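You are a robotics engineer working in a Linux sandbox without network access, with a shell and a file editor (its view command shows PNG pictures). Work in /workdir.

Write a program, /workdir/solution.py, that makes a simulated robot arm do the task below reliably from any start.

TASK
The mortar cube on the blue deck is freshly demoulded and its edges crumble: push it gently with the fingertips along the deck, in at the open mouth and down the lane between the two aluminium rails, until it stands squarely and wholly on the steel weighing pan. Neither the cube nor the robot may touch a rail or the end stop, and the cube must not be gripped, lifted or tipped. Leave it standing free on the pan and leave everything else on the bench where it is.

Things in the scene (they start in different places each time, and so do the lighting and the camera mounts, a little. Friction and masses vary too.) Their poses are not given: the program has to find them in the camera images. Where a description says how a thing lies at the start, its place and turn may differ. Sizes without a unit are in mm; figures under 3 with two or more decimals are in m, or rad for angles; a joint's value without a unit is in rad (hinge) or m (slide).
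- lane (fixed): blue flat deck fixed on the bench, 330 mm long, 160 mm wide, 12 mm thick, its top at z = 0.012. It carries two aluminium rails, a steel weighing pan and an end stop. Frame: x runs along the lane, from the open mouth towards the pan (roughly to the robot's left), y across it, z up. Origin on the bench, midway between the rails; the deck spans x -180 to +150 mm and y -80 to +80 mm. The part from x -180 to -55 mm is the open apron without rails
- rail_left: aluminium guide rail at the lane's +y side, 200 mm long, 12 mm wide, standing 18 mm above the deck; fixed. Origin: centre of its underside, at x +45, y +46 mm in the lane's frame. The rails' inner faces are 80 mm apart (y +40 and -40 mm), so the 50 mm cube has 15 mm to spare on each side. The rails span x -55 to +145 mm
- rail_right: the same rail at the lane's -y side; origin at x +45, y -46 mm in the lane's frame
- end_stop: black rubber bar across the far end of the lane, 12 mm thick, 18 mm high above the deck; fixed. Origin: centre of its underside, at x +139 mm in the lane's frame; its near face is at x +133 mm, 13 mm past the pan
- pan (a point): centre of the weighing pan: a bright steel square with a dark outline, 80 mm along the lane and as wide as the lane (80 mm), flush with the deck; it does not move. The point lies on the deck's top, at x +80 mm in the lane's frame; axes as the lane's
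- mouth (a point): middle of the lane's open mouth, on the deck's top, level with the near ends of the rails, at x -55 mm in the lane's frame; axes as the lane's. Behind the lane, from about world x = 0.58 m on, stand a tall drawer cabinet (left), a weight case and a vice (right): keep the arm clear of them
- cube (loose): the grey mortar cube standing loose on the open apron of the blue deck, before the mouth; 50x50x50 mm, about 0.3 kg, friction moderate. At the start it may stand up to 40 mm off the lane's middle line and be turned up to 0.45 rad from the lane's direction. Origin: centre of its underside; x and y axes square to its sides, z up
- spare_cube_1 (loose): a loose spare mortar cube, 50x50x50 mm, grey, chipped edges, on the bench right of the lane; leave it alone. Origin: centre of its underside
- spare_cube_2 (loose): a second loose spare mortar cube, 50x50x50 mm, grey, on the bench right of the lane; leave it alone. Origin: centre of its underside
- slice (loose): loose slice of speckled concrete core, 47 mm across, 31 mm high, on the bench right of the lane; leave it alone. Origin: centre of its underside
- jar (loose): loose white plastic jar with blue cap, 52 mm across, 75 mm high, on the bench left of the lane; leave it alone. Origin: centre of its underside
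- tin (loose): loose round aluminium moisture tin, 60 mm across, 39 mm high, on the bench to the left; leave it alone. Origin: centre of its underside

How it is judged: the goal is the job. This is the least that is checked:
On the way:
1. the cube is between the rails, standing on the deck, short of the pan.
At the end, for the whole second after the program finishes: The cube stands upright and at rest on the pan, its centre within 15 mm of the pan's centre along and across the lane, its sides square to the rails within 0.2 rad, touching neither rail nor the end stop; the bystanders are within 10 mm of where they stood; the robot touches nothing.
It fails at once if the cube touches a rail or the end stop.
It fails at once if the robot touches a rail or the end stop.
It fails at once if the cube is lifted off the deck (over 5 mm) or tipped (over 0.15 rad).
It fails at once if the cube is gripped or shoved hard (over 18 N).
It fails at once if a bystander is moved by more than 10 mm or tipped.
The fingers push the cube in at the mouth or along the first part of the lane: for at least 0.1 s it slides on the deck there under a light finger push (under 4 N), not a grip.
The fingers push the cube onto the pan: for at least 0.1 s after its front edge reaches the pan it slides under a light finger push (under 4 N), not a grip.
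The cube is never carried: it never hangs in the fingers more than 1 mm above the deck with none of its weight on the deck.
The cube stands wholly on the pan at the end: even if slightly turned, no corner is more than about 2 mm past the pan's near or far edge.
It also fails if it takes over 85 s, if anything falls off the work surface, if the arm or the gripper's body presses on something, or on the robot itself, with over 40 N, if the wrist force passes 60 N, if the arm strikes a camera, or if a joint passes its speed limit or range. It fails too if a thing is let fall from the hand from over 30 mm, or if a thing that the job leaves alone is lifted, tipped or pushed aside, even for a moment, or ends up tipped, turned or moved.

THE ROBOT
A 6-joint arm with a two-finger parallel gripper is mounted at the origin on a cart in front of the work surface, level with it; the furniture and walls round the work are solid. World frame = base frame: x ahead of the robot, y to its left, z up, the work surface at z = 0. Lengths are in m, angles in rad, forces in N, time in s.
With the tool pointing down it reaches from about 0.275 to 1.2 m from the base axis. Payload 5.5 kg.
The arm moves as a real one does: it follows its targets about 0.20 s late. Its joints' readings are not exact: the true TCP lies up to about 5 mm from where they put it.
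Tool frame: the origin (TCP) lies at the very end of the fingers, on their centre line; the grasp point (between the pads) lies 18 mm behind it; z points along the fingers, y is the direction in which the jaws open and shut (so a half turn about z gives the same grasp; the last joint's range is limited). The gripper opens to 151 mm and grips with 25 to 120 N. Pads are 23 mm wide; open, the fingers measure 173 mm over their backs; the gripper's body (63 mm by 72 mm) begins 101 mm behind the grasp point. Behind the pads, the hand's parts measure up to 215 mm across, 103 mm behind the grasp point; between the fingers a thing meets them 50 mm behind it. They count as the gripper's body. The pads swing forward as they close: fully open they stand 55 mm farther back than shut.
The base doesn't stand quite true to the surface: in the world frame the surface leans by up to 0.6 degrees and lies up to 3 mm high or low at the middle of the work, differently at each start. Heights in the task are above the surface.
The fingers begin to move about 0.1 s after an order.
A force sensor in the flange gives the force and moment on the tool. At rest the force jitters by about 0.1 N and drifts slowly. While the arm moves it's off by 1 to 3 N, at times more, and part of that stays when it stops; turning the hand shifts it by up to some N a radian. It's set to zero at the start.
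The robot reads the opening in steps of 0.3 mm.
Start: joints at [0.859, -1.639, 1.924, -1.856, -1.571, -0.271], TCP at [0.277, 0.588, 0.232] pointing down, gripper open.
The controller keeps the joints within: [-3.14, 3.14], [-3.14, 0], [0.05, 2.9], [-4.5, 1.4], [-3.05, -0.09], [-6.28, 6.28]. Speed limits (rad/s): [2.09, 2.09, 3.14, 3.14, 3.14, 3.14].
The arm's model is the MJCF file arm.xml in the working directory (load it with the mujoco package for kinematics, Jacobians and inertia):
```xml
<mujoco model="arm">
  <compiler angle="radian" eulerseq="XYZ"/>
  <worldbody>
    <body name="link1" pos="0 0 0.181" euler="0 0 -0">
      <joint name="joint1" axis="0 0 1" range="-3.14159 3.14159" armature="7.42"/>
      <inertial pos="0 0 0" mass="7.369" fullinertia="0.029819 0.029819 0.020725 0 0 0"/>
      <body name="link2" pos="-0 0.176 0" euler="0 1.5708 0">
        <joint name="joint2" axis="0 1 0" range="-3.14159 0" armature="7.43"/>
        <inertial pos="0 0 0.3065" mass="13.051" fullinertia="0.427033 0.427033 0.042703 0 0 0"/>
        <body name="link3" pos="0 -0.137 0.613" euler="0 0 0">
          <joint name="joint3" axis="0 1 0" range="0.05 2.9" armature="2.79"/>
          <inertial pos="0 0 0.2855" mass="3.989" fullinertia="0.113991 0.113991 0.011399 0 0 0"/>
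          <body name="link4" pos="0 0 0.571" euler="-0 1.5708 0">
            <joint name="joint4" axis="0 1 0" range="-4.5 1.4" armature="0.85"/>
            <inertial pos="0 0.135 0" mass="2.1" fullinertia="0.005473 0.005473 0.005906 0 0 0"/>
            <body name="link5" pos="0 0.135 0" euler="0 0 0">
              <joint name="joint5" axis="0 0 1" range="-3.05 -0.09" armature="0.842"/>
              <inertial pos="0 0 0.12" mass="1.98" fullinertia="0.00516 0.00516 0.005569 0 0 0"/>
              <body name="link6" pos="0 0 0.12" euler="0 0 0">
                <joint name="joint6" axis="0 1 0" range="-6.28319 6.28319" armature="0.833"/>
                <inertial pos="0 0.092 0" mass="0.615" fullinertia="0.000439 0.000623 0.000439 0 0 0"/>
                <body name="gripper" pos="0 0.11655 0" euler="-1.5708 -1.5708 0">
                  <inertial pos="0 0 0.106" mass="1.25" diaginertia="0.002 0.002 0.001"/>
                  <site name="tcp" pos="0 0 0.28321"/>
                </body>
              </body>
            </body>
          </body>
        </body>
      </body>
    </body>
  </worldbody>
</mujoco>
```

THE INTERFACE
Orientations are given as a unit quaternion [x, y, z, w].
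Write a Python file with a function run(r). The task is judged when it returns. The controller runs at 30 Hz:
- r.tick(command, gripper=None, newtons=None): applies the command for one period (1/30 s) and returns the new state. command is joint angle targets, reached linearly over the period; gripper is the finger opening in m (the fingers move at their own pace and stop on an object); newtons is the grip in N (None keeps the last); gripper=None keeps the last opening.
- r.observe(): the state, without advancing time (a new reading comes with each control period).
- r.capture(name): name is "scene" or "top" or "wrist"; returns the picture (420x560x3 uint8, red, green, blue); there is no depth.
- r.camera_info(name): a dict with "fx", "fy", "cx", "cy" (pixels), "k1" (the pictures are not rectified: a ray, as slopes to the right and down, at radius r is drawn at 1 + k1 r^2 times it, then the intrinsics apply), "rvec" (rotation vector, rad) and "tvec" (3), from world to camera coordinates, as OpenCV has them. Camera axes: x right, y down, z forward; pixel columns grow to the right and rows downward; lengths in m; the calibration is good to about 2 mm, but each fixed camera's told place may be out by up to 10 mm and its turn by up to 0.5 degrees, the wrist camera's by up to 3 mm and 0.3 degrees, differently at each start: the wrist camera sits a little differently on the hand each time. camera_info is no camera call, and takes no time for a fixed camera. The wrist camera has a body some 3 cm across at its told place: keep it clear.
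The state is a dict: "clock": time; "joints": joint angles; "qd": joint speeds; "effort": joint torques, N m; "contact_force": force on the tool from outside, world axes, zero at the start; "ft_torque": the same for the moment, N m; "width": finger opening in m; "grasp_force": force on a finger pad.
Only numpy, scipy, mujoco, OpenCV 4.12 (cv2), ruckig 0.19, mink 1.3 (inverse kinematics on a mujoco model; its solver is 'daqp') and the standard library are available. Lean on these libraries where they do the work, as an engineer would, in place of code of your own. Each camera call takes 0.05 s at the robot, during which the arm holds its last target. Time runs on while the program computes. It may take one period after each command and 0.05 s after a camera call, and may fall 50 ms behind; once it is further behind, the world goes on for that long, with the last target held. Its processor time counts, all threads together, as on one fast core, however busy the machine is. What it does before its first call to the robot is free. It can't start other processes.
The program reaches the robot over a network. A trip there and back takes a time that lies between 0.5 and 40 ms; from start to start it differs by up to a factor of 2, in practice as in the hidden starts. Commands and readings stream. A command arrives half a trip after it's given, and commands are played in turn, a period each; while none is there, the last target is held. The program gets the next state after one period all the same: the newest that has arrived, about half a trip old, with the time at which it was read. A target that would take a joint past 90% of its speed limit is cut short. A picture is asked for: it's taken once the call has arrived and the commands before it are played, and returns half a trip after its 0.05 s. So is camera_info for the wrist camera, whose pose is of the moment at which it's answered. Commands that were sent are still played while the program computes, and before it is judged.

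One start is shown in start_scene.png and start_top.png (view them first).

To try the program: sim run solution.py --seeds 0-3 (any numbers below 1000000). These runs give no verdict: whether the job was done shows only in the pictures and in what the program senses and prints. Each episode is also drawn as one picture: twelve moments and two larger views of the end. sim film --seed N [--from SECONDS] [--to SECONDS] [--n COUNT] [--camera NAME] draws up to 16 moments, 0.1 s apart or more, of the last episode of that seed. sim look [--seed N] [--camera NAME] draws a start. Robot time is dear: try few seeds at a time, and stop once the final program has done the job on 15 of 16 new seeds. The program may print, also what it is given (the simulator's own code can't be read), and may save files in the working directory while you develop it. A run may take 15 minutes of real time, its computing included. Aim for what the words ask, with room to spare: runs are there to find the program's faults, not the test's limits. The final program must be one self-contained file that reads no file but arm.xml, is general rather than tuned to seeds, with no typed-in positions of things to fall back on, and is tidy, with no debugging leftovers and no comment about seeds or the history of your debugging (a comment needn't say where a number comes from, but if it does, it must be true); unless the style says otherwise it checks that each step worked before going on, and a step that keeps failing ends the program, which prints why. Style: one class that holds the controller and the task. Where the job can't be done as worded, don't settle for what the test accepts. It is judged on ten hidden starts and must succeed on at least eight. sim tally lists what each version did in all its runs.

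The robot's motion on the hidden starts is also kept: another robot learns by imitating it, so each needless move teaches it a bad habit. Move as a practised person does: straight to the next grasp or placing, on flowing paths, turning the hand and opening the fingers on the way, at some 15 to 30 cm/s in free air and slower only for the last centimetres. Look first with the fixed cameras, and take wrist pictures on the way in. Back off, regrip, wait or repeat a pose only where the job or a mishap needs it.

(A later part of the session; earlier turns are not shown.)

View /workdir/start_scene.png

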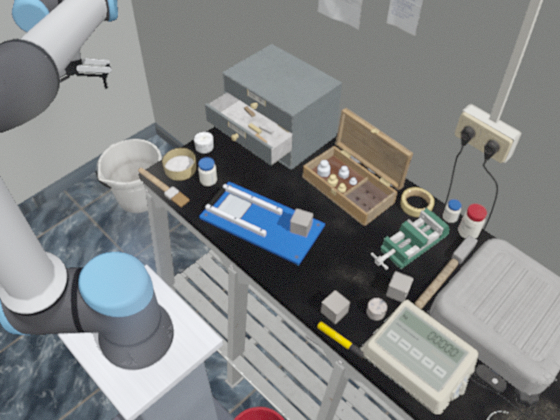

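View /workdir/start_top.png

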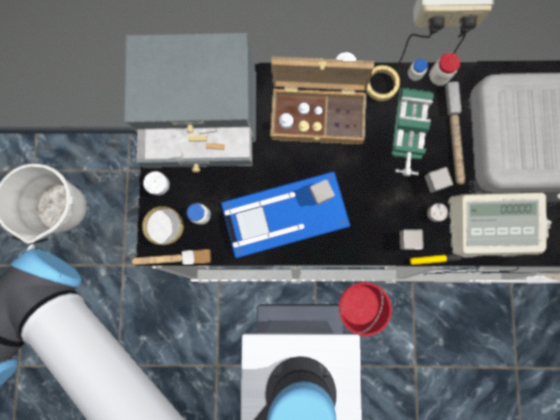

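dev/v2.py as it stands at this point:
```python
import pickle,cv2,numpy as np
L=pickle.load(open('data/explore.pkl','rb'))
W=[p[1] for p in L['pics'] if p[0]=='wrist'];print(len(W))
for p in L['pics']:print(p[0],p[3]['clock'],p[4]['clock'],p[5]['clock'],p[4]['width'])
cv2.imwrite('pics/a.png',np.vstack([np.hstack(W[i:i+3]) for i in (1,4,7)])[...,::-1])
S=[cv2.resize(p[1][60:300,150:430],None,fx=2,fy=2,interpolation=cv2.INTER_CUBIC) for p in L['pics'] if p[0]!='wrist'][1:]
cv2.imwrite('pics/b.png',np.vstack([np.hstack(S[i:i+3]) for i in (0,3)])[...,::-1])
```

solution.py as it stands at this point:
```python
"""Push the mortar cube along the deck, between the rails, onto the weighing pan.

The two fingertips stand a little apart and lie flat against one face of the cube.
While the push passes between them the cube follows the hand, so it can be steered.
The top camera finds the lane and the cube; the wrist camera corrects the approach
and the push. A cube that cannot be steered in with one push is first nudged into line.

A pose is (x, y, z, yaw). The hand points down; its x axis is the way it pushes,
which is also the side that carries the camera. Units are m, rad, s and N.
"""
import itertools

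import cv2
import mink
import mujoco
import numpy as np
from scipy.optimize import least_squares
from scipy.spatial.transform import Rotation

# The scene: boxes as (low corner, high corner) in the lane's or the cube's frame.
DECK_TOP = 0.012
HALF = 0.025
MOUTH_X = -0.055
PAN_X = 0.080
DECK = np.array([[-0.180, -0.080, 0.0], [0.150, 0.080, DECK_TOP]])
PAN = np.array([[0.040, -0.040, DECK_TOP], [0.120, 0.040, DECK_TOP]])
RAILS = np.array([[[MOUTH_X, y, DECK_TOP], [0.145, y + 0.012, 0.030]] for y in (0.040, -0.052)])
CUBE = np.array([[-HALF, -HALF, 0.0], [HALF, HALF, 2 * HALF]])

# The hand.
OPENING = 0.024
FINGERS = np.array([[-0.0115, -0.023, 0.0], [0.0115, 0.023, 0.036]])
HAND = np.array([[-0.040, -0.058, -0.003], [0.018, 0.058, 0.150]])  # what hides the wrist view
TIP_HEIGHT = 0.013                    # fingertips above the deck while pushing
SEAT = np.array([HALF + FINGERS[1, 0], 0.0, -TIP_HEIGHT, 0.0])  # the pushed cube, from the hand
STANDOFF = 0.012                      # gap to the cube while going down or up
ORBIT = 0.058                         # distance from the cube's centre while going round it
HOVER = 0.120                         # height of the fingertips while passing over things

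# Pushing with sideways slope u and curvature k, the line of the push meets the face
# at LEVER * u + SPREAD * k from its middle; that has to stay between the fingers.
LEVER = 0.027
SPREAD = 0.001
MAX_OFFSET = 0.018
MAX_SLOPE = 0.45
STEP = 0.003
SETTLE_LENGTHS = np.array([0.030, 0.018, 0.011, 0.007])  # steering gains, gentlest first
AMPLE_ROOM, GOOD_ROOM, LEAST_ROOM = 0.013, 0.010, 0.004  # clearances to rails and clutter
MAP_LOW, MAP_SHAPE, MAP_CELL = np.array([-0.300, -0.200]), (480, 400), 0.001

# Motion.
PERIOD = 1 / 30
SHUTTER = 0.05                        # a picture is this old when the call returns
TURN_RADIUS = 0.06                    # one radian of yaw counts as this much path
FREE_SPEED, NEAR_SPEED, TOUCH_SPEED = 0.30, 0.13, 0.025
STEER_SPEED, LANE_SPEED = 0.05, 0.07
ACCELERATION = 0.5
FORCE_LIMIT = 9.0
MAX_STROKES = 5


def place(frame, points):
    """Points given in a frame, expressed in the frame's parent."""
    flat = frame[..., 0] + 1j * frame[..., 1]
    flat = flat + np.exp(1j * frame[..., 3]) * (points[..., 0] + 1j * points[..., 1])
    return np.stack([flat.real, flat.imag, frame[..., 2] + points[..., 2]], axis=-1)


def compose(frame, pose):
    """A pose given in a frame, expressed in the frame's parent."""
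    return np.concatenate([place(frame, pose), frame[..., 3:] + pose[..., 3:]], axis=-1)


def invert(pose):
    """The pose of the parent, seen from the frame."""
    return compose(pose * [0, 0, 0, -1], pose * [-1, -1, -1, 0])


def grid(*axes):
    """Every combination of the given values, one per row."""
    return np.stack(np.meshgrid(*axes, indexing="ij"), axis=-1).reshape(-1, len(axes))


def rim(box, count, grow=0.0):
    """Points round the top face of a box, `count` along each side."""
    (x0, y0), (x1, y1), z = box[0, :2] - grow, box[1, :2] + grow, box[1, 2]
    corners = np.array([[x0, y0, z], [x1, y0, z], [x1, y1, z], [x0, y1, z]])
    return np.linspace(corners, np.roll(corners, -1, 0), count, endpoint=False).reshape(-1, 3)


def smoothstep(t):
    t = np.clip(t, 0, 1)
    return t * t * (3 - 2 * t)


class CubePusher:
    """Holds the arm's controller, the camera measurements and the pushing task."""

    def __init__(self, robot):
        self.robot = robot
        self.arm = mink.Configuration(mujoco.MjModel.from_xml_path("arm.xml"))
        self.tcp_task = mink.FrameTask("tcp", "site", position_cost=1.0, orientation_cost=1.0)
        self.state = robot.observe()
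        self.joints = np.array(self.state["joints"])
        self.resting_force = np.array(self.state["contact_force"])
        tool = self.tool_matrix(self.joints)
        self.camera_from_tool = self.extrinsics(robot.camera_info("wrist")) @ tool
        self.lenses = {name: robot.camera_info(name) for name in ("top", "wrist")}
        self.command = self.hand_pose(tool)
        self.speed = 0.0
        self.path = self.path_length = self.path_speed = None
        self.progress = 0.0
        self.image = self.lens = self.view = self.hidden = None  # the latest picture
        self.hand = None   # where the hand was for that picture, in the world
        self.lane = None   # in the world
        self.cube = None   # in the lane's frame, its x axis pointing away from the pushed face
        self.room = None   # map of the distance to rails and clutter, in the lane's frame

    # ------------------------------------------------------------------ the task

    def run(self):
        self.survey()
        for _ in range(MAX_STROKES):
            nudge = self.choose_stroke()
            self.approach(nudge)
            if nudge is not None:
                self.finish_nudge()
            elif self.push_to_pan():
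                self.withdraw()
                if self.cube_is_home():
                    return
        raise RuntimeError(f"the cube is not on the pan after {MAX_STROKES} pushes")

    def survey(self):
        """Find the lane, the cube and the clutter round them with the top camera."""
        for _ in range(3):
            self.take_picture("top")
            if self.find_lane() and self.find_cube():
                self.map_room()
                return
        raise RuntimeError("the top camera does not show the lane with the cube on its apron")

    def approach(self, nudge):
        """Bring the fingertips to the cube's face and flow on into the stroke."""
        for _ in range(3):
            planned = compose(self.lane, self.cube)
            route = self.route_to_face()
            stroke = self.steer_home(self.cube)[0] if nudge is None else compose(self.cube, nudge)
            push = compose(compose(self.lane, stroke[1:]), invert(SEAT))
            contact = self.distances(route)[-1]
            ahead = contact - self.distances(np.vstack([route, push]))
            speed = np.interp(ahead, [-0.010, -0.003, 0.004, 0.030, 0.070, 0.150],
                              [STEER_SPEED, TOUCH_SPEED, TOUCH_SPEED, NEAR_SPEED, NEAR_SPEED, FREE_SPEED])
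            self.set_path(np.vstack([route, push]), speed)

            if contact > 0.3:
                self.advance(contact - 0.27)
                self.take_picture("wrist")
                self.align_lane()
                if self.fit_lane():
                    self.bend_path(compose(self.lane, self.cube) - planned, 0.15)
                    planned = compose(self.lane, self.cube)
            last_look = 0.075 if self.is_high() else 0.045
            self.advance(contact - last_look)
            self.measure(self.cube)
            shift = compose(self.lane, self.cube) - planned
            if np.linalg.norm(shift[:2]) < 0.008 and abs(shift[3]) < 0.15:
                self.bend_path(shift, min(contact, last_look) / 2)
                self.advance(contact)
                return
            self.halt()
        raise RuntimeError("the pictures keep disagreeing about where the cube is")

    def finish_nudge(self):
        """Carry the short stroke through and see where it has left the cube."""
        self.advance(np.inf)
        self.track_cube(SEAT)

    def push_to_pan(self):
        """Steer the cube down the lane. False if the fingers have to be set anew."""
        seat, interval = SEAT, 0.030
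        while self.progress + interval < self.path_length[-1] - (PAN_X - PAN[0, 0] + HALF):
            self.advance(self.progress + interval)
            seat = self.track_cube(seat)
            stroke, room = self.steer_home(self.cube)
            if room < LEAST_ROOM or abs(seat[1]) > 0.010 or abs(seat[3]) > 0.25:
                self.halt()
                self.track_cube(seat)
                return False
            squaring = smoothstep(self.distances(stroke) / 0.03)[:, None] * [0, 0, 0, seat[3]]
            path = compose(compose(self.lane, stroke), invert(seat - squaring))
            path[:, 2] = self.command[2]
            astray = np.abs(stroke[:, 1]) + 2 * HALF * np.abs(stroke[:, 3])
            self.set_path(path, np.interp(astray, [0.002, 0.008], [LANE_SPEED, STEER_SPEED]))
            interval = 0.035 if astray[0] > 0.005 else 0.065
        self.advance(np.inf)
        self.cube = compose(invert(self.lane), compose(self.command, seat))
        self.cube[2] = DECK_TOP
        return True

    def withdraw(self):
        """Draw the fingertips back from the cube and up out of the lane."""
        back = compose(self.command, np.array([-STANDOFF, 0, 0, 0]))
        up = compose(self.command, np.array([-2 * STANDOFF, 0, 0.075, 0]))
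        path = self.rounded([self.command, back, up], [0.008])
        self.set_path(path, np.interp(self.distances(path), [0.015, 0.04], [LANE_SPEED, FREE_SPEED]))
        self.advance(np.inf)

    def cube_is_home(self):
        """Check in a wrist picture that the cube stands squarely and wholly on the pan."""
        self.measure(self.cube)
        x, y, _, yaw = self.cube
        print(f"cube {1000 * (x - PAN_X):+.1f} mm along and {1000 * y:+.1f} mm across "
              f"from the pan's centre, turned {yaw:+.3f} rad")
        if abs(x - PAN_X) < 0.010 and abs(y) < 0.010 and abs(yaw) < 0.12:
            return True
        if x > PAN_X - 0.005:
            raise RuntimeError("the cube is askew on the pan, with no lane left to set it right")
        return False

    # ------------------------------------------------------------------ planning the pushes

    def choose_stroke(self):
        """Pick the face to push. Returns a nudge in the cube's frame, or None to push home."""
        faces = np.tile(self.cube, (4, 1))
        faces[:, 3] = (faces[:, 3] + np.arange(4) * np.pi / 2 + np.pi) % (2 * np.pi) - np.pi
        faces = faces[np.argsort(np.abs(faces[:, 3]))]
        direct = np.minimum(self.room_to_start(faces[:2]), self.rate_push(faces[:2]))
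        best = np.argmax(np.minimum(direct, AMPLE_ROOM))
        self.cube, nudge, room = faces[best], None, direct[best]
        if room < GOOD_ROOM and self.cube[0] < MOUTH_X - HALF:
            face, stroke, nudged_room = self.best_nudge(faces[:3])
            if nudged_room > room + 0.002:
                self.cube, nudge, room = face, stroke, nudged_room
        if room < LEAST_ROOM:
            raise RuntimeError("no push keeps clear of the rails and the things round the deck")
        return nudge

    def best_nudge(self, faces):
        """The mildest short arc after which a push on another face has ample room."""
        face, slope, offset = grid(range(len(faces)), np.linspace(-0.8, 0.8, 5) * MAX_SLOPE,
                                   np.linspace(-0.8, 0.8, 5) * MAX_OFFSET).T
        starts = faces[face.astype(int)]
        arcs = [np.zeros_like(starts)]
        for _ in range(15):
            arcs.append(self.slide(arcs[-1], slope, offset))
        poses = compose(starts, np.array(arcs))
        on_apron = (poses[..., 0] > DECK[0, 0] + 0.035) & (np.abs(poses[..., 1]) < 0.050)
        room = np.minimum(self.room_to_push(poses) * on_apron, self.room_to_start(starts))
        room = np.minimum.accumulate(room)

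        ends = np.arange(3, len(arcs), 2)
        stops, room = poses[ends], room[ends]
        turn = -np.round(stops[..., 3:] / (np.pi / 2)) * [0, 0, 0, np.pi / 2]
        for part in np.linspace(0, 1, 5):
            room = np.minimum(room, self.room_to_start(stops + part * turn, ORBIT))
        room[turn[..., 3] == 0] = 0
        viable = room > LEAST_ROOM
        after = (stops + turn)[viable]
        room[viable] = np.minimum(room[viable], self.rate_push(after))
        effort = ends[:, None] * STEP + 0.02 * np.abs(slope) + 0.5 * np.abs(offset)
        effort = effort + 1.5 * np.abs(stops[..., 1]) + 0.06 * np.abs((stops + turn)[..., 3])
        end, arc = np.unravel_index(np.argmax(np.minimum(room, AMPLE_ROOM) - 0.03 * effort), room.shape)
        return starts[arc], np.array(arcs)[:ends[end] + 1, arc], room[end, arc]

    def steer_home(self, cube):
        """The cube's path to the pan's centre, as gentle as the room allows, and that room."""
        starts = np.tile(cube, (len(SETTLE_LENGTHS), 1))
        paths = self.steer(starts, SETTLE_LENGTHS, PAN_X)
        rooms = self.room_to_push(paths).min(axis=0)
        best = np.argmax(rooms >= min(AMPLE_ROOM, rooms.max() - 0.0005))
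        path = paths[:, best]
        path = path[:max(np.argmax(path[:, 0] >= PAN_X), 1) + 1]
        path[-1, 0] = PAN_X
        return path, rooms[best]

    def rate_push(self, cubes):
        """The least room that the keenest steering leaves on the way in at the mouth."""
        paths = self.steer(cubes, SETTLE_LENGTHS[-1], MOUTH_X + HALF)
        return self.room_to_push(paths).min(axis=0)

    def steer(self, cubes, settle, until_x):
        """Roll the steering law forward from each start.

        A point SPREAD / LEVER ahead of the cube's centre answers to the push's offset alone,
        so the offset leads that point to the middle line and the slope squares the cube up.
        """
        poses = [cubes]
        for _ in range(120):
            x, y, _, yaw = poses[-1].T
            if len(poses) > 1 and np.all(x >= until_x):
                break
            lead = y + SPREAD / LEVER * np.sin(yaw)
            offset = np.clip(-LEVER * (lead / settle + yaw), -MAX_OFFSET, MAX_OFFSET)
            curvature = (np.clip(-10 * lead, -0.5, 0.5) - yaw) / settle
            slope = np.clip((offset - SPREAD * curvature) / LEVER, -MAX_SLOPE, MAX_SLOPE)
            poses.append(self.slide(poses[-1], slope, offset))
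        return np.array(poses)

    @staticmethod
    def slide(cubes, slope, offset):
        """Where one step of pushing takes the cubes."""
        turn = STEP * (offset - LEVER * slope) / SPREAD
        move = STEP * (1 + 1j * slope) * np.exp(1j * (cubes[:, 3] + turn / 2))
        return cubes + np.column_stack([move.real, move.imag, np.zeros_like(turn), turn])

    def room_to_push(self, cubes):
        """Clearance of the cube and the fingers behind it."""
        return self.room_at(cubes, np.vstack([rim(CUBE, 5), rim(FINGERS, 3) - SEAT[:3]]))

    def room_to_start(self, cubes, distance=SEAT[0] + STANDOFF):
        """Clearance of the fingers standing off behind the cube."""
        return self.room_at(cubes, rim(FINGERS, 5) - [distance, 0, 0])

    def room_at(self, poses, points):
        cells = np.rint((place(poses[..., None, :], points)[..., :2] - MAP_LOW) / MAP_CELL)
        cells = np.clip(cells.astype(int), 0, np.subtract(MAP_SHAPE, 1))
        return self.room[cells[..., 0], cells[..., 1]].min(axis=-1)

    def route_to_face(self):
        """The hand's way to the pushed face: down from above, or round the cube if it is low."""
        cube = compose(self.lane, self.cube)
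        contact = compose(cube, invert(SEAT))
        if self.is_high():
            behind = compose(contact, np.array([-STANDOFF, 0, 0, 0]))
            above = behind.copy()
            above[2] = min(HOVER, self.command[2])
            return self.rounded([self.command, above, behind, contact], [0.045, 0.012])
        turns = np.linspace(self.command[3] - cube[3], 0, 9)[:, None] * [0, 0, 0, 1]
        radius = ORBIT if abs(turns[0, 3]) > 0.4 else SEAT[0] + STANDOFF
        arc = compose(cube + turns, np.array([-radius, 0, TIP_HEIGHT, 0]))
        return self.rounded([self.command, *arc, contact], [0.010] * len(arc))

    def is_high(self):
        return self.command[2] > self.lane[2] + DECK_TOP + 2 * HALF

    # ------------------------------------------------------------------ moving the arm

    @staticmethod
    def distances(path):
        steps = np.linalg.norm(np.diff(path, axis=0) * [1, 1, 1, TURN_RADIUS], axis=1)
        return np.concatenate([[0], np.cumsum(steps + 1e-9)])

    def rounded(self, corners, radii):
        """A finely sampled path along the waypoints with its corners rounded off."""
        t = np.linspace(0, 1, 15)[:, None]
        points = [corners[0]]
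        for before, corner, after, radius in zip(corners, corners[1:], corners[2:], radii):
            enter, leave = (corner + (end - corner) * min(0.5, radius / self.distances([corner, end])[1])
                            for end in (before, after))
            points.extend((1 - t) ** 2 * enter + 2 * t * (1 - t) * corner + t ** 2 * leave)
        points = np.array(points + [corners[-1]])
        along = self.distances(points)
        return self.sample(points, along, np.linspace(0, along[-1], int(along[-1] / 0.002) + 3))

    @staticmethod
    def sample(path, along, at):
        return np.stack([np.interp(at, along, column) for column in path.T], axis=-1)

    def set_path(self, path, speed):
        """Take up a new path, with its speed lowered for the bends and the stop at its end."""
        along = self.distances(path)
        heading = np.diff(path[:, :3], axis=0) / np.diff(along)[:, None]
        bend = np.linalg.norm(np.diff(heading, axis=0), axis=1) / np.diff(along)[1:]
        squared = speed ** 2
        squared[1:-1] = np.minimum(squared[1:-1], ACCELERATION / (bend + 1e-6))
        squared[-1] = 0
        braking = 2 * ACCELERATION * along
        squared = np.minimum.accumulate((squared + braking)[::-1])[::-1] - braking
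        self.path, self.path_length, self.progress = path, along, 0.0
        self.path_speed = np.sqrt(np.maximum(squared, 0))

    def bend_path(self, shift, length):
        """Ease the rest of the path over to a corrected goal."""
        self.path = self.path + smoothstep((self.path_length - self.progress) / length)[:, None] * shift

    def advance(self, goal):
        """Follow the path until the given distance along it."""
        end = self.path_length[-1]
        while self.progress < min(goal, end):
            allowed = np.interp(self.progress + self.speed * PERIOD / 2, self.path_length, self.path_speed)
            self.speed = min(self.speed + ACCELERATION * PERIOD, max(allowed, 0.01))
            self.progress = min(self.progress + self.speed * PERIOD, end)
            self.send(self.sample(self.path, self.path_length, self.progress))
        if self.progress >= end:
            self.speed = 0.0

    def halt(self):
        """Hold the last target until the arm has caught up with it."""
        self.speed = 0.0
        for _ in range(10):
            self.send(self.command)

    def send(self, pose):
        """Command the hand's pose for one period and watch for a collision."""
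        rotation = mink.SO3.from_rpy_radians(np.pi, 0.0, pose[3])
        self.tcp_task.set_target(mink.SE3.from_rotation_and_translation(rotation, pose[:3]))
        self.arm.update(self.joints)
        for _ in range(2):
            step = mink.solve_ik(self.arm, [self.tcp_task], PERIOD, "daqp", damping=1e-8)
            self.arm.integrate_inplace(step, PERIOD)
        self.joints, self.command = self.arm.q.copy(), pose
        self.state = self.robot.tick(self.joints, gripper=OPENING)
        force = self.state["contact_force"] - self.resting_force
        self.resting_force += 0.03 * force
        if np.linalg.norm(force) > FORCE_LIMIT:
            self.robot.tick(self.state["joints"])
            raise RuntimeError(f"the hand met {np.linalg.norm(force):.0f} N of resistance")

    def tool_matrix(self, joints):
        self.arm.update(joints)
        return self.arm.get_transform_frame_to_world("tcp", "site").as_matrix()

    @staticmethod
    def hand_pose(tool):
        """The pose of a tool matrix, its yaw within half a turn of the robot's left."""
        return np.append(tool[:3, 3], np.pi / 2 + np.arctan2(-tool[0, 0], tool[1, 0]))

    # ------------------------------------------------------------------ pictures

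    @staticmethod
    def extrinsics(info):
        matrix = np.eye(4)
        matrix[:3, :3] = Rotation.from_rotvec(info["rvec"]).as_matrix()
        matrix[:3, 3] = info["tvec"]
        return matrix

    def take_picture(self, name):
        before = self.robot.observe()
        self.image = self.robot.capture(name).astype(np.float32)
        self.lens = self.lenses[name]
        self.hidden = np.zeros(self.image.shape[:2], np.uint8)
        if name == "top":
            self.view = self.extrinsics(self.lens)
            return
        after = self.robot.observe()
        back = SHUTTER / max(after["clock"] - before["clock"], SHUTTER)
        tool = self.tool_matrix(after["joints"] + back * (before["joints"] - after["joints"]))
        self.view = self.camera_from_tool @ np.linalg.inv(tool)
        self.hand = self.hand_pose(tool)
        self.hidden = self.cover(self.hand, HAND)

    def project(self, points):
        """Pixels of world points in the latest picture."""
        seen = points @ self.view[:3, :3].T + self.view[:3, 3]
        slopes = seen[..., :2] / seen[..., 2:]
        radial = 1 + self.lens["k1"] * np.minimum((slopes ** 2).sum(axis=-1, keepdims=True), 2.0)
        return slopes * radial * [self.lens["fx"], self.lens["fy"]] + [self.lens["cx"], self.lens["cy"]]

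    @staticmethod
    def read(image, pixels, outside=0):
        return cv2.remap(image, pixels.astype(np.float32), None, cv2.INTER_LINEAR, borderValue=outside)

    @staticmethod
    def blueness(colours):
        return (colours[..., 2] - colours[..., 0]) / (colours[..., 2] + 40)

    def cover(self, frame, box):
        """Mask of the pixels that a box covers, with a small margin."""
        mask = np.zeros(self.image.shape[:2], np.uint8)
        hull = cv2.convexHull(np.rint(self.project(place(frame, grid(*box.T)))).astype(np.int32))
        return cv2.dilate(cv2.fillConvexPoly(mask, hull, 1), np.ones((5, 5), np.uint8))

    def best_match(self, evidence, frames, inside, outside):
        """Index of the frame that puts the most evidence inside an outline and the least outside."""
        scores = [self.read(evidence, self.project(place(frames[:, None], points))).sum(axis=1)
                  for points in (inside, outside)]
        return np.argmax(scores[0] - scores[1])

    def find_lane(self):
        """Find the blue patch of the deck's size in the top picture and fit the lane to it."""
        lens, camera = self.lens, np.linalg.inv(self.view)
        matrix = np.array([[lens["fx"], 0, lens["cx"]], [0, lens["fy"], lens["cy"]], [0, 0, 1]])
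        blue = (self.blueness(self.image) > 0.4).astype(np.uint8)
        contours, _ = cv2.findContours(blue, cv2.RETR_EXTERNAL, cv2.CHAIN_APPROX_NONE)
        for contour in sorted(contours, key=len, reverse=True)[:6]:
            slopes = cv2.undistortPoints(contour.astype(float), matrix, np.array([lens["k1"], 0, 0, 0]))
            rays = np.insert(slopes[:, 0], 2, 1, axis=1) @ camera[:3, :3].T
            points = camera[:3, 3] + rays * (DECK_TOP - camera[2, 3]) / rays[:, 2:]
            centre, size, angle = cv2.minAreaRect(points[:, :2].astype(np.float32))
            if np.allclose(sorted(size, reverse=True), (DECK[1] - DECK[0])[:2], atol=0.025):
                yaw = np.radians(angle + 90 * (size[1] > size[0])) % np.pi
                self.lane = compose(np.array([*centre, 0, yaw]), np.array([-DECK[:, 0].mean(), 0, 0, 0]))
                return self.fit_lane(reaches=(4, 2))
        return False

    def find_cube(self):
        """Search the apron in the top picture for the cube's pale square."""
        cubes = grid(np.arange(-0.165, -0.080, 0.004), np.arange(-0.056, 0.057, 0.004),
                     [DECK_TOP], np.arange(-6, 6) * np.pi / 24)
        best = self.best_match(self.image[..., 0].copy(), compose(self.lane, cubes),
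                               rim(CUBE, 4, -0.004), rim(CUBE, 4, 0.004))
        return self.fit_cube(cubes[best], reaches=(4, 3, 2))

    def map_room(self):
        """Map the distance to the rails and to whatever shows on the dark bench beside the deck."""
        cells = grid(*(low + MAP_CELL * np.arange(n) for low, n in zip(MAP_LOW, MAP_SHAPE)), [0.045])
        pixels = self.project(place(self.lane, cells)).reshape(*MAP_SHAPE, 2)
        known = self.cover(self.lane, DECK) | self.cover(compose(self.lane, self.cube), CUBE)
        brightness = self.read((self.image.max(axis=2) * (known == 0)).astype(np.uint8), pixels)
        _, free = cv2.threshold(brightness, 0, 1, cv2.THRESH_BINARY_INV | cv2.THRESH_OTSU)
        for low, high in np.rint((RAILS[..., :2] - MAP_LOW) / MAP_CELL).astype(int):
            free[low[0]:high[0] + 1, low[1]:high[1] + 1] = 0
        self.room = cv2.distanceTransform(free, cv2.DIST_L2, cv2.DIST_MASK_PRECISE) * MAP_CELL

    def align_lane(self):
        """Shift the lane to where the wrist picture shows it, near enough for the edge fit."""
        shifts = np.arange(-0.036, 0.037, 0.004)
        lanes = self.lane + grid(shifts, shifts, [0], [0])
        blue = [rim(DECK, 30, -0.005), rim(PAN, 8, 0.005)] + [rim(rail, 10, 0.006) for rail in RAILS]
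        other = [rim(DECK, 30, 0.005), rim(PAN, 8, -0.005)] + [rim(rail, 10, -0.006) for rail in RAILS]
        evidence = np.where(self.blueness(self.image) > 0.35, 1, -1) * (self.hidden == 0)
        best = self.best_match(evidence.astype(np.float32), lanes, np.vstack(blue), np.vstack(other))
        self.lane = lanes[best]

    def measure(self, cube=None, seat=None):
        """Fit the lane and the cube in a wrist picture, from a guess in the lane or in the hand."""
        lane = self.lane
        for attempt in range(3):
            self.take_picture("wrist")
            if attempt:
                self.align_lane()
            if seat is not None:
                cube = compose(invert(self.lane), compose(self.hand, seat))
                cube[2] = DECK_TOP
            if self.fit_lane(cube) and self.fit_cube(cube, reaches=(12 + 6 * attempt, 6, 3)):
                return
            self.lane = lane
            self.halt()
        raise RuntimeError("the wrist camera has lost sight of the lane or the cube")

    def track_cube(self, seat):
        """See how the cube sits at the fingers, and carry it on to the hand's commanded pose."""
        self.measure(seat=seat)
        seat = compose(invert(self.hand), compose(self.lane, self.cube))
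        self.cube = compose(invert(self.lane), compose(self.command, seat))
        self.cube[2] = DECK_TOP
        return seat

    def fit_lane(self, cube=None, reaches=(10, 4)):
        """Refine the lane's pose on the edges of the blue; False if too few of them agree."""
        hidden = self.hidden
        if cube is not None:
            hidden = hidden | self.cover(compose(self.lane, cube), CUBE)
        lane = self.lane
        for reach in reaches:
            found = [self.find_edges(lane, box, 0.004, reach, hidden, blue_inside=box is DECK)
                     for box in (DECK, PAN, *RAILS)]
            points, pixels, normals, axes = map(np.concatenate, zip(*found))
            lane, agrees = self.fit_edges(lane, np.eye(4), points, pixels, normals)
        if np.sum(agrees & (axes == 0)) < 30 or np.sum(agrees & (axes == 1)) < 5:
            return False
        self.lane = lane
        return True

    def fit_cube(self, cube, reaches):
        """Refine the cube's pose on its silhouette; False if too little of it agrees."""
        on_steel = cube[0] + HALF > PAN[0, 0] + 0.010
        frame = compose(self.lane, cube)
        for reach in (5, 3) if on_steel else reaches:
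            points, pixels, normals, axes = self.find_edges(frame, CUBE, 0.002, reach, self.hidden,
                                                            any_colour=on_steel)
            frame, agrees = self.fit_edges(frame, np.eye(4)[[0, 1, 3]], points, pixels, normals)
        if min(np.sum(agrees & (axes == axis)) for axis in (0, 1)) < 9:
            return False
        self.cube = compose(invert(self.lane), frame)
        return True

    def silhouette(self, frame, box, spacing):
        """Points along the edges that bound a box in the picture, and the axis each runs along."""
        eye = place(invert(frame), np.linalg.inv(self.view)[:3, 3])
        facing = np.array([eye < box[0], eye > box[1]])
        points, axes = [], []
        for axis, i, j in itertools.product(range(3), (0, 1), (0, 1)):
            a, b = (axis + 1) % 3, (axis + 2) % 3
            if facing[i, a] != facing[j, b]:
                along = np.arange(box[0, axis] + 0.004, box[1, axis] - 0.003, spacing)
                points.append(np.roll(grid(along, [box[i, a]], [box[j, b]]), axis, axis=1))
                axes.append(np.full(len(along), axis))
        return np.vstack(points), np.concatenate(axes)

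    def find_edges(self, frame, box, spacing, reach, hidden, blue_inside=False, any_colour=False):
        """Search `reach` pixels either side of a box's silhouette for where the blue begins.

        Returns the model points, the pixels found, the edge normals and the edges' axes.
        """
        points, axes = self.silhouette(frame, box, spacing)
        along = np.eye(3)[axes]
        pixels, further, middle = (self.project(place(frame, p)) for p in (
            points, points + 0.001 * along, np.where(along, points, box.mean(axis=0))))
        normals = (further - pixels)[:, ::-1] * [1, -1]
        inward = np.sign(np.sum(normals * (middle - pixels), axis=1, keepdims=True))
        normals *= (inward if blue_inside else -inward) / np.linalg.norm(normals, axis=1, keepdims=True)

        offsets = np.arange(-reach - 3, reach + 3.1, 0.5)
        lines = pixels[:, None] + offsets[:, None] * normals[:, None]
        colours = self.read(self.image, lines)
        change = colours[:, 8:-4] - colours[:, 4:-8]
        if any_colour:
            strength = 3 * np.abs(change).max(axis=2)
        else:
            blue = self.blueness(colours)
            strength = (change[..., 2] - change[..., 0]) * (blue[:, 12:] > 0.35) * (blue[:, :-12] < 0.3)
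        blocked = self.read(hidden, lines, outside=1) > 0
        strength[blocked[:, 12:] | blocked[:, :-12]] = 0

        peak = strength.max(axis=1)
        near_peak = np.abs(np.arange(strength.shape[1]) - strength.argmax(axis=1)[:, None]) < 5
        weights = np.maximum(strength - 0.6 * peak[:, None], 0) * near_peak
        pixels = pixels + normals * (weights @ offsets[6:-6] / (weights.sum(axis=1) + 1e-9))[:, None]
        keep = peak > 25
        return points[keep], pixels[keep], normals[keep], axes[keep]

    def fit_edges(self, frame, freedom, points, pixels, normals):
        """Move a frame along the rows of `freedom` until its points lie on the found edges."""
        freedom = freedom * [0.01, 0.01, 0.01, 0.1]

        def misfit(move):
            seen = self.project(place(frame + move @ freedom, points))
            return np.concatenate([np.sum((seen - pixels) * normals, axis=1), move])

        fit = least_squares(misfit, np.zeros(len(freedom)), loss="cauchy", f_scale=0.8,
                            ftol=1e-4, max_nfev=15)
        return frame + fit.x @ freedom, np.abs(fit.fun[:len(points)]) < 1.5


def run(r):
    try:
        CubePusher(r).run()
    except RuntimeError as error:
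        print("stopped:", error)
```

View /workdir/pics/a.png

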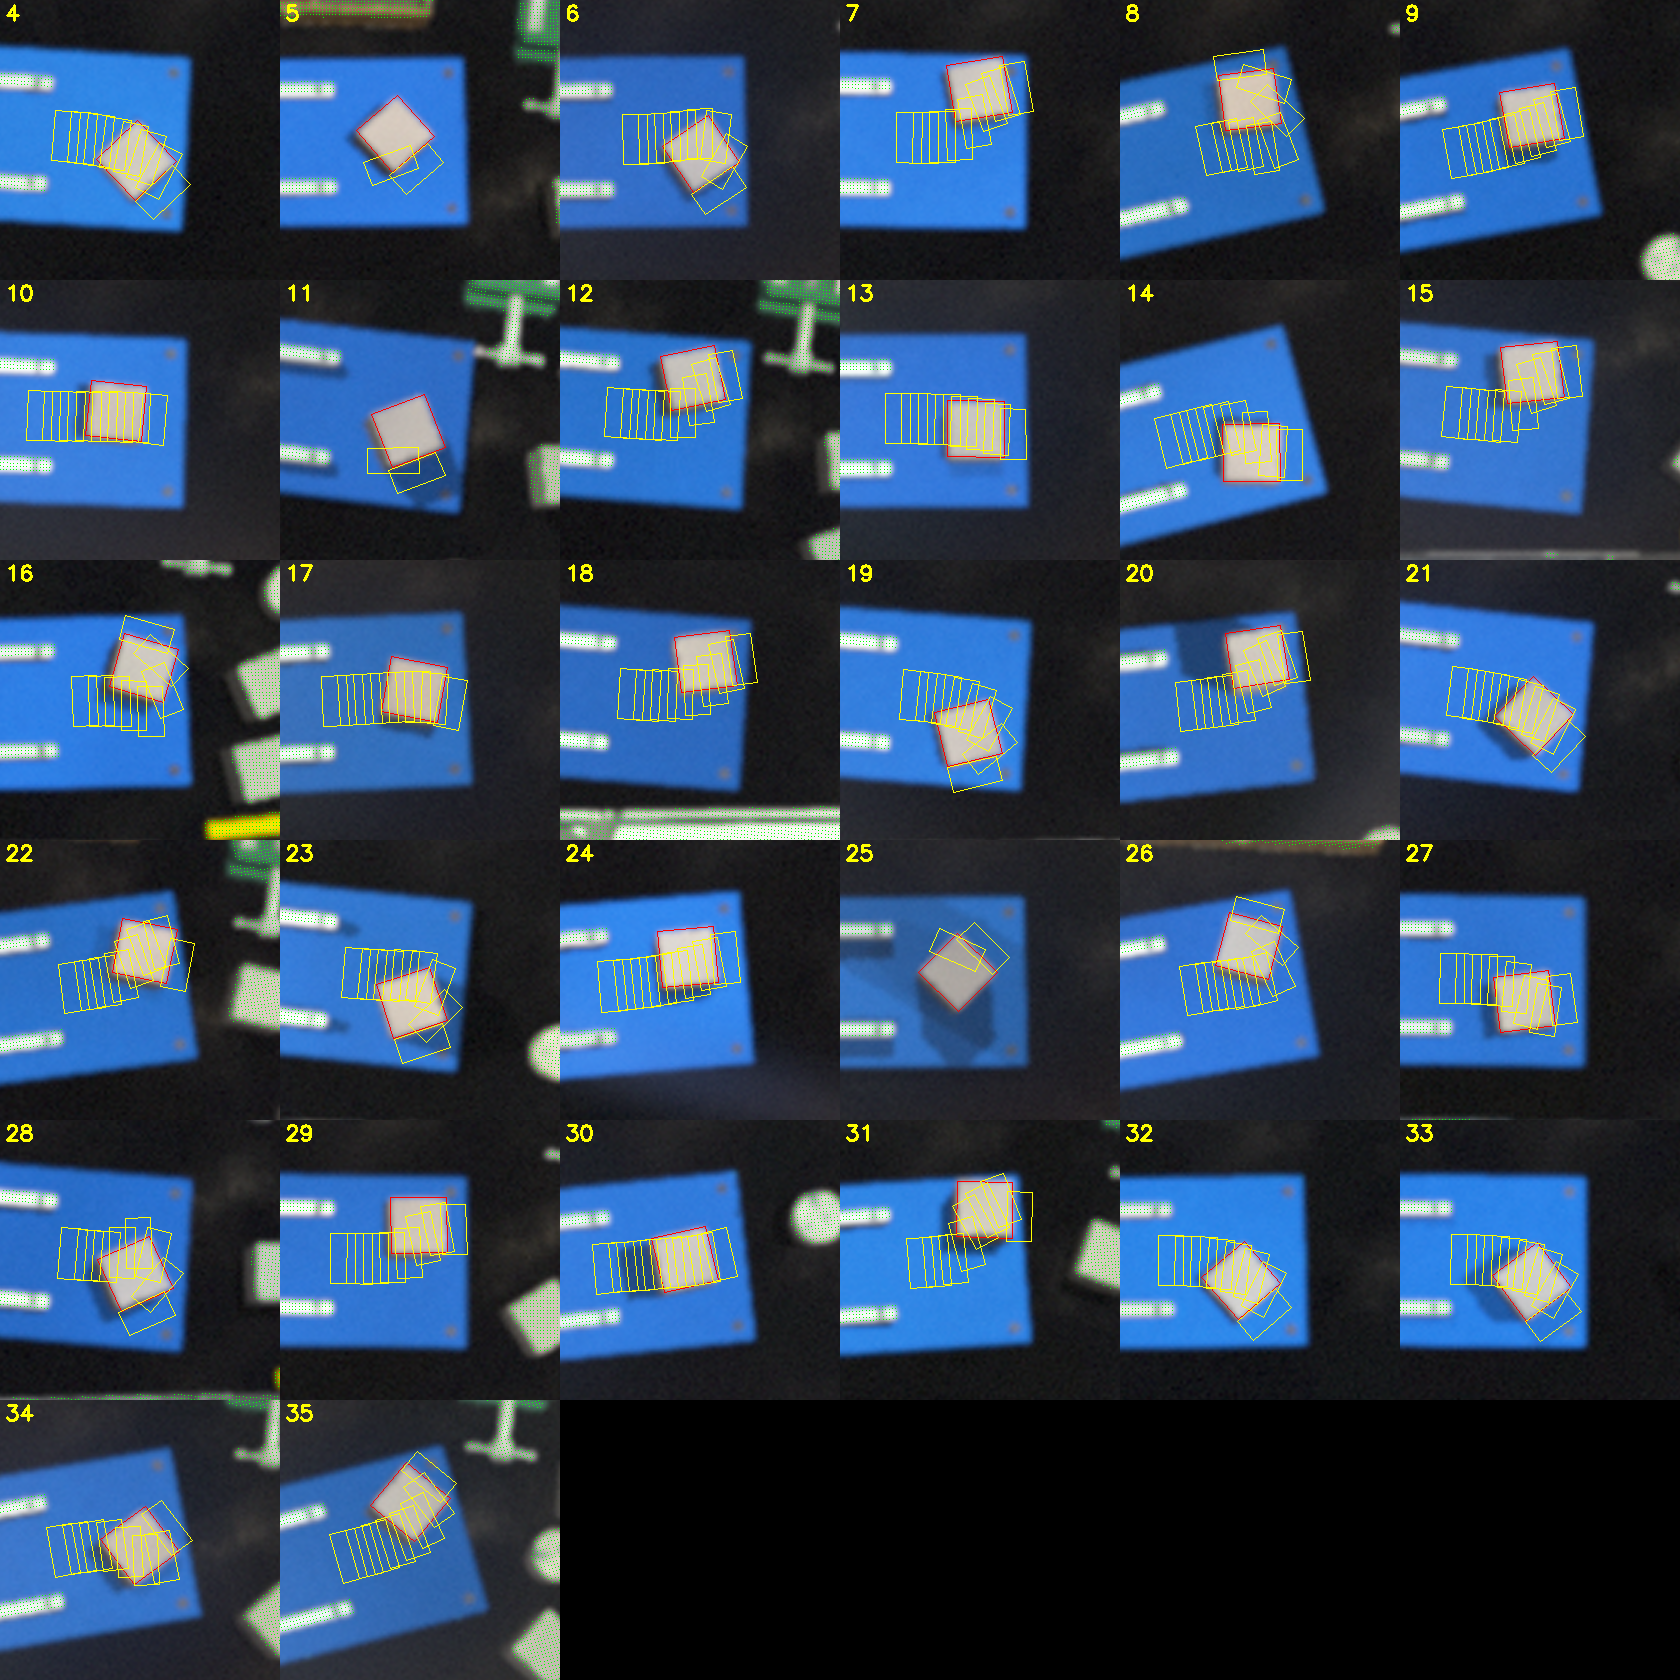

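```bash
cd /workdir; python - <<'E'
s=open('solution.py').read()
s=s.replace("""                self.map_room()
""","""                self.map_room()
                self.lane[2] = 0.0  # the bench is nearer to z = 0 than this camera can tell
""")
s=s.replace("best = np.argmax(np.minimum(direct, AMPLE_ROOM))","best = np.argmax(np.minimum(direct, AMPLE_ROOM) - 0.002 * np.abs(faces[:2, 3]))")
open('solution.py','w').write(s)
E
cat > dev/tail.py <<'E'

import pickle,time
np.set_printoptions(precision=4,suppress=True,linewidth=200)
class Dbg(CubePusher):
    def __init__(s,r):
        s.pics=[];s.log=[];super().__init__(r)
    def take_picture(s,n):
        super().take_picture(n);s.pics.append(dict(im=s.image,view=s.view,lens=s.lens,hand=s.hand,t=s.state['clock'],lane0=s.lane,cube0=s.cube))
    def fit_lane(s,*a,**k):
        ok=super().fit_lane(*a,**k);s.pics[-1]['lane']=s.lane.copy()
        if not ok or not a:print(' lane',ok,s.lane)
        return ok
    def fit_cube(s,c,**k):
        ok=super().fit_cube(c,**k);s.pics[-1]['cube']=s.cube.copy() if ok else c;s.pics[-1]['guess']=c
        if s.hand is None:print(' top cube',ok,s.cube)
        else:print(' t%.2f'%s.state['clock'],ok,'lane',s.lane,'cube',s.cube[[0,1,3]],'seat',compose(invert(s.hand),compose(s.lane,s.cube)),'room %.4f'%s.room_to_push(s.cube),'g%.2f'%s.state['grasp_force'])
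        return ok
    def choose_stroke(s):
        n=super().choose_stroke();print(' choose',s.cube,None if n is None else compose(s.cube,n[-1]),s.rate_push(s.cube[None]));return n
    def halt(s):print(' HALT');super().halt()
    def send(s,p):
        super().send(p);s.log.append((p,s.state))
def run(r):
    c=Dbg(r)
    try:c.run()
    except RuntimeError as e:print('stopped:',e)
    t=np.array([l[1]['clock'] for l in c.log]);print(' gaps',np.diff(t)[np.diff(t)>.055].round(2),'max pad force %.2f'%max(l[1]['grasp_force'] for l in c.log))
    for p in c.pics:p['im']=p['im'].astype(np.uint8)
    pickle.dump((c.pics,c.log),open('data/run_%d.pkl'%(time.time()*1000),'wb'))
E
cat > dev/go.sh <<'E'
mkdir -p data/old; mv data/run_* data/old 2>/dev/null; cat solution.py dev/tail.py > dev/dbg.py; sim run dev/dbg.py --seeds $1
E
cat > dev/show.py <<'E'
import sys,pickle,glob,cv2,numpy as np
sys.path.insert(0,'.')
import solution as S
rows=[]
for f in sorted(glob.glob('data/run_*')):
    pics,log=pickle.load(open(f,'rb'));row=[]
    for p in pics[1:]:
        c=S.CubePusher.__new__(S.CubePusher);c.view=p['view'];c.lens=p['lens'];v=p['im'].copy()
        L=p.get('lane',p['lane0'])
        it=[(L,b,(255,0,0)) for b in (S.DECK,S.PAN,*S.RAILS)]
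        if 'cube' in p:it.append((S.compose(L,p['cube']),S.CUBE,(0,255,0)))
        for fr,b,col in it:
            for u in c.project(S.place(fr,c.silhouette(fr,b,.004)[0])):cv2.circle(v,tuple(u.round().astype(int)),0,col)
        row.append(v[:260,130:380])
    row=row if len(row)<=7 else row[:4]+row[-3:]
    rows.append(np.hstack(row+[row[0]*0]*(7-len(row))))
cv2.imwrite('pics/a.png',np.vstack(rows)[...,::-1])
E
sh dev/go.sh 7,8 || sh dev/go.sh 7-8; python dev/show.py
```

View /workdir/pics/a.png

```text
seed 7: ran (8.63 s, 0.07 s of it while the program computed)
  peaks (forces smoothed over 0.04 s; joint_speed as a share of its limit): {'wrist_N': 2.3, 'joint_speed': 0.31}
  printed:
     lane True [0.5127 0.0428 0.0111 1.5444]
     top cube True [-0.1319 -0.0398  0.012   0.1914]
     choose [-0.1319 -0.0398  0.012   0.1914] None [0.0143]
     lane True [0.5141 0.036  0.0033 1.5466]
     t3.57 True lane [0.5114 0.0371 0.0004 1.5463] cube [-0.133  -0.04    0.2018] seat [ 0.0367  0.0005 -0.0997  0.0201] room 0.0485 g0.00
     t5.28 True lane [0.5116 0.0383 0.001  1.5462] cube [-0.1184 -0.0276  0.3548] seat [ 0.0361 -0.0005 -0.0125  0.0202] room 0.0310 g0.35
     lane False [0.5116 0.0383 0.001  1.5462]
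     HALT
     lane False [0.5156 0.0383 0.001  1.5462]
     HALT
     lane False [0.5156 0.0383 0.001  1.5462]
     HALT
    stopped: the wrist camera has lost sight of the lane or the cube
     gaps [0.12 0.12 0.12 0.12 0.12 0.11] max pad force 0.38
seed 8: ran (10.09 s, 0.07 s of it while the program computed)
  peaks (forces smoothed over 0.04 s; joint_speed as a share of its limit): {'wrist_N': 2.33, 'joint_speed': 0.33}
  printed:
     lane True [ 0.4728 -0.0088  0.0133  1.7621]
     top cube True [-0.1287 -0.0323  0.012  -0.0876]
     choose [-0.1287 -0.0323  0.012  -0.0876] None [0.0122]
     lane True [ 0.4765 -0.0102  0.0014  1.7644]
     lane False [ 0.4765 -0.0102  0.0014  1.7644]
     HALT
     t4.13 True lane [ 0.4752 -0.0092  0.0002  1.7636] cube [-0.1295 -0.0314 -0.0856] seat [ 0.0473  0.0017 -0.0783  0.0022] room 0.0500 g0.00
     t5.95 True lane [ 0.4754 -0.0095  0.      1.7653] cube [-0.1214 -0.0333  0.1682] seat [ 0.0357  0.0007 -0.0132  0.0058] room 0.0381 g0.24
     t6.73 True lane [ 0.4762 -0.0096  0.      1.7612] cube [-0.097  -0.0144  0.3304] seat [ 0.0357  0.0007 -0.0132  0.0074] room 0.0141 g0.27
     lane False [ 0.4762 -0.0096  0.      1.7612]
     HALT
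     lane False [ 0.4762 -0.0096  0.      1.7612]
     HALT
     lane False [ 0.4762 -0.0136  0.      1.7612]
     HALT
    stopped: the wrist camera has lost sight of the lane or the cube
     gaps [0.12 0.12 0.12 0.12 0.12 0.11 0.12 0.12] max pad force 0.38
seed 7 drawn, picture: /workdir/pics/film_7_7.png
seed 8 drawn, picture: /workdir/pics/film_7_8.png
2 run
```

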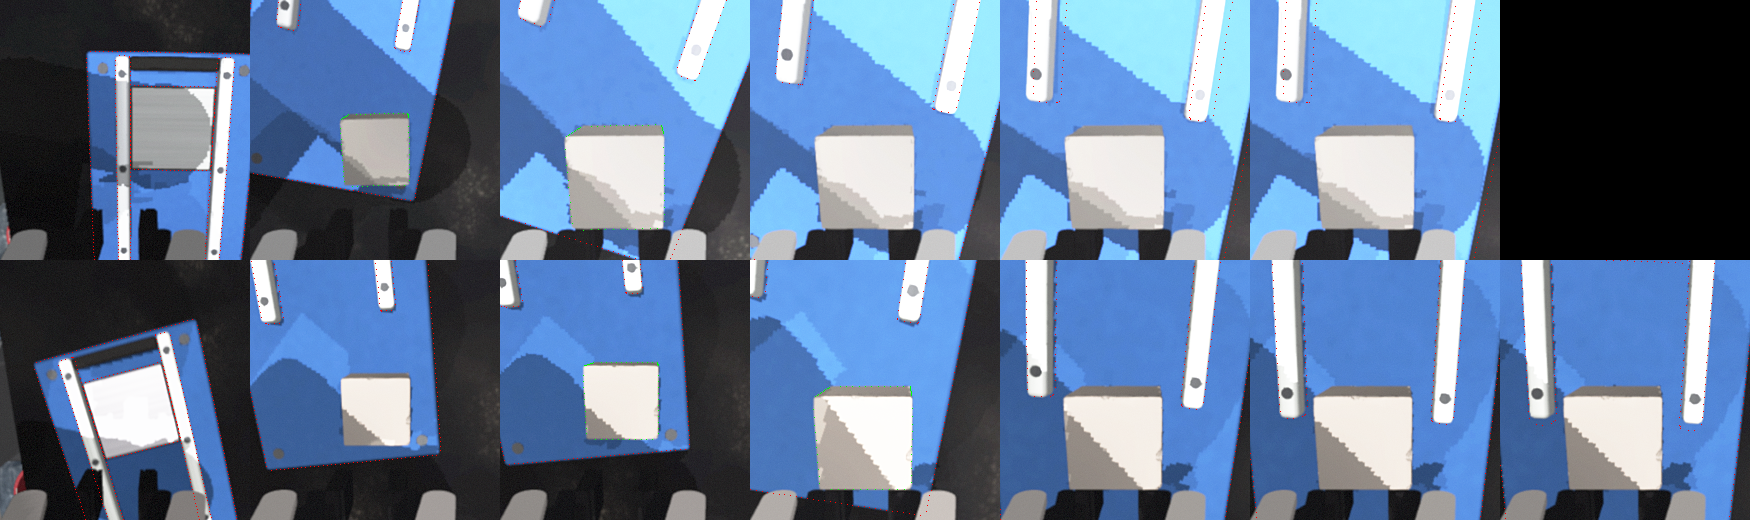

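```bash
cd /workdir; cat > dev/replay.py <<'E'
import sys,pickle,glob,cv2,numpy as np,time
sys.path.insert(0,'.')
import solution as S
np.set_printoptions(precision=4,suppress=True,linewidth=200)
class C(S.CubePusher):
    def find_edges(s,*a,**k):
        r=super().find_edges(*a,**k);s.ax.append(r[3]);return r
    def fit_edges(s,*a):
        f,ag=super().fit_edges(*a);ax=np.concatenate(s.ax);s.n=[(int((ag&(ax==i)).sum()),int((ax==i).sum())) for i in (0,1)];s.ax=[];return f,ag
for f in sorted(glob.glob(sys.argv[1])):
    pics,log=pickle.load(open(f,'rb'));print(f)
    for p in pics[1:]:
        c=C.__new__(C);c.ax=[];c.view=p['view'];c.lens=p['lens'];c.image=p['im'].astype(np.float32);c.hand=p['hand'];c.hidden=c.cover(c.hand,S.HAND);c.lane=p['lane0']
        t=time.process_time()
        if p is pics[1]:c.align_lane()
        ok=c.fit_lane(p.get('guess',p['cube0']) if p is not pics[1] else None);o=f'{ok} {c.lane} {c.n}'
        if 'guess' in p:ok=c.fit_cube(p['guess'],reaches=(12,6,3));o+=f' | {ok} {c.cube if ok else 0} {c.n}'
        im=p['im'].astype(int);b=im[...,2]-im[...,0]
        print(o,'%.3f'%(time.process_time()-t),np.percentile(b[(im[...,2]>250)&(b>30)],[10,50]) if ((im[...,2]>250)&(b>30)).any() else '')
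E
OMP_NUM_THREADS=1 python dev/replay.py 'data/run_*'
```

```text
data/run_1799217552974.pkl
True [0.5141 0.036  0.0033 1.5466] [(163, 163), (81, 81)] 0.050 [152.2 153. ]
True [0.5114 0.0371 0.0004 1.5463] [(94, 99), (27, 27)] | True [-0.133  -0.04    0.012   0.2018] [(44, 44), (40, 44)] 0.033 [136. 138.]
True [0.5116 0.0383 0.001  1.5462] [(75, 78), (14, 14)] | True [-0.1184 -0.0276  0.012   0.3548] [(26, 26), (22, 22)] 0.030 [ 97. 100.]
False [0.5116 0.0383 0.001  1.5462] [(96, 107), (0, 4)] 0.018 [ 97. 100.]
False [0.5116 0.0383 0.001  1.5462] [(99, 113), (0, 4)] 0.017 [ 97. 100.]
False [0.5116 0.0383 0.001  1.5462] [(98, 116), (0, 4)] 0.017 [ 97. 100.]
data/run_1799217557345.pkl
True [ 0.4765 -0.0102  0.0014  1.7644] [(120, 121), (72, 72)] 0.037 
False [ 0.4765 -0.0102  0.0014  1.7644] [(121, 122), (4, 4)] 0.018 
True [ 0.4752 -0.0091  0.0002  1.7639] [(97, 101), (11, 11)] | True [-0.1296 -0.0314  0.012  -0.0859] [(44, 44), (44, 44)] 0.026 
True [ 0.4754 -0.0095  0.      1.7653] [(83, 88), (11, 11)] | True [-0.1214 -0.0333  0.012   0.1682] [(26, 26), (22, 22)] 0.025 [136. 138.]
True [ 0.4762 -0.0096  0.      1.7612] [(118, 122), (7, 7)] | True [-0.097  -0.0144  0.012   0.3304] [(26, 26), (22, 22)] 0.024 [137. 139.]
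False [ 0.4762 -0.0096  0.      1.7612] [(137, 146), (4, 4)] 0.015 
False [ 0.4762 -0.0096  0.      1.7612] [(143, 157), (4, 4)] 0.016 
False [ 0.4762 -0.0096  0.      1.7612] [(144, 157), (4, 4)] 0.016
```

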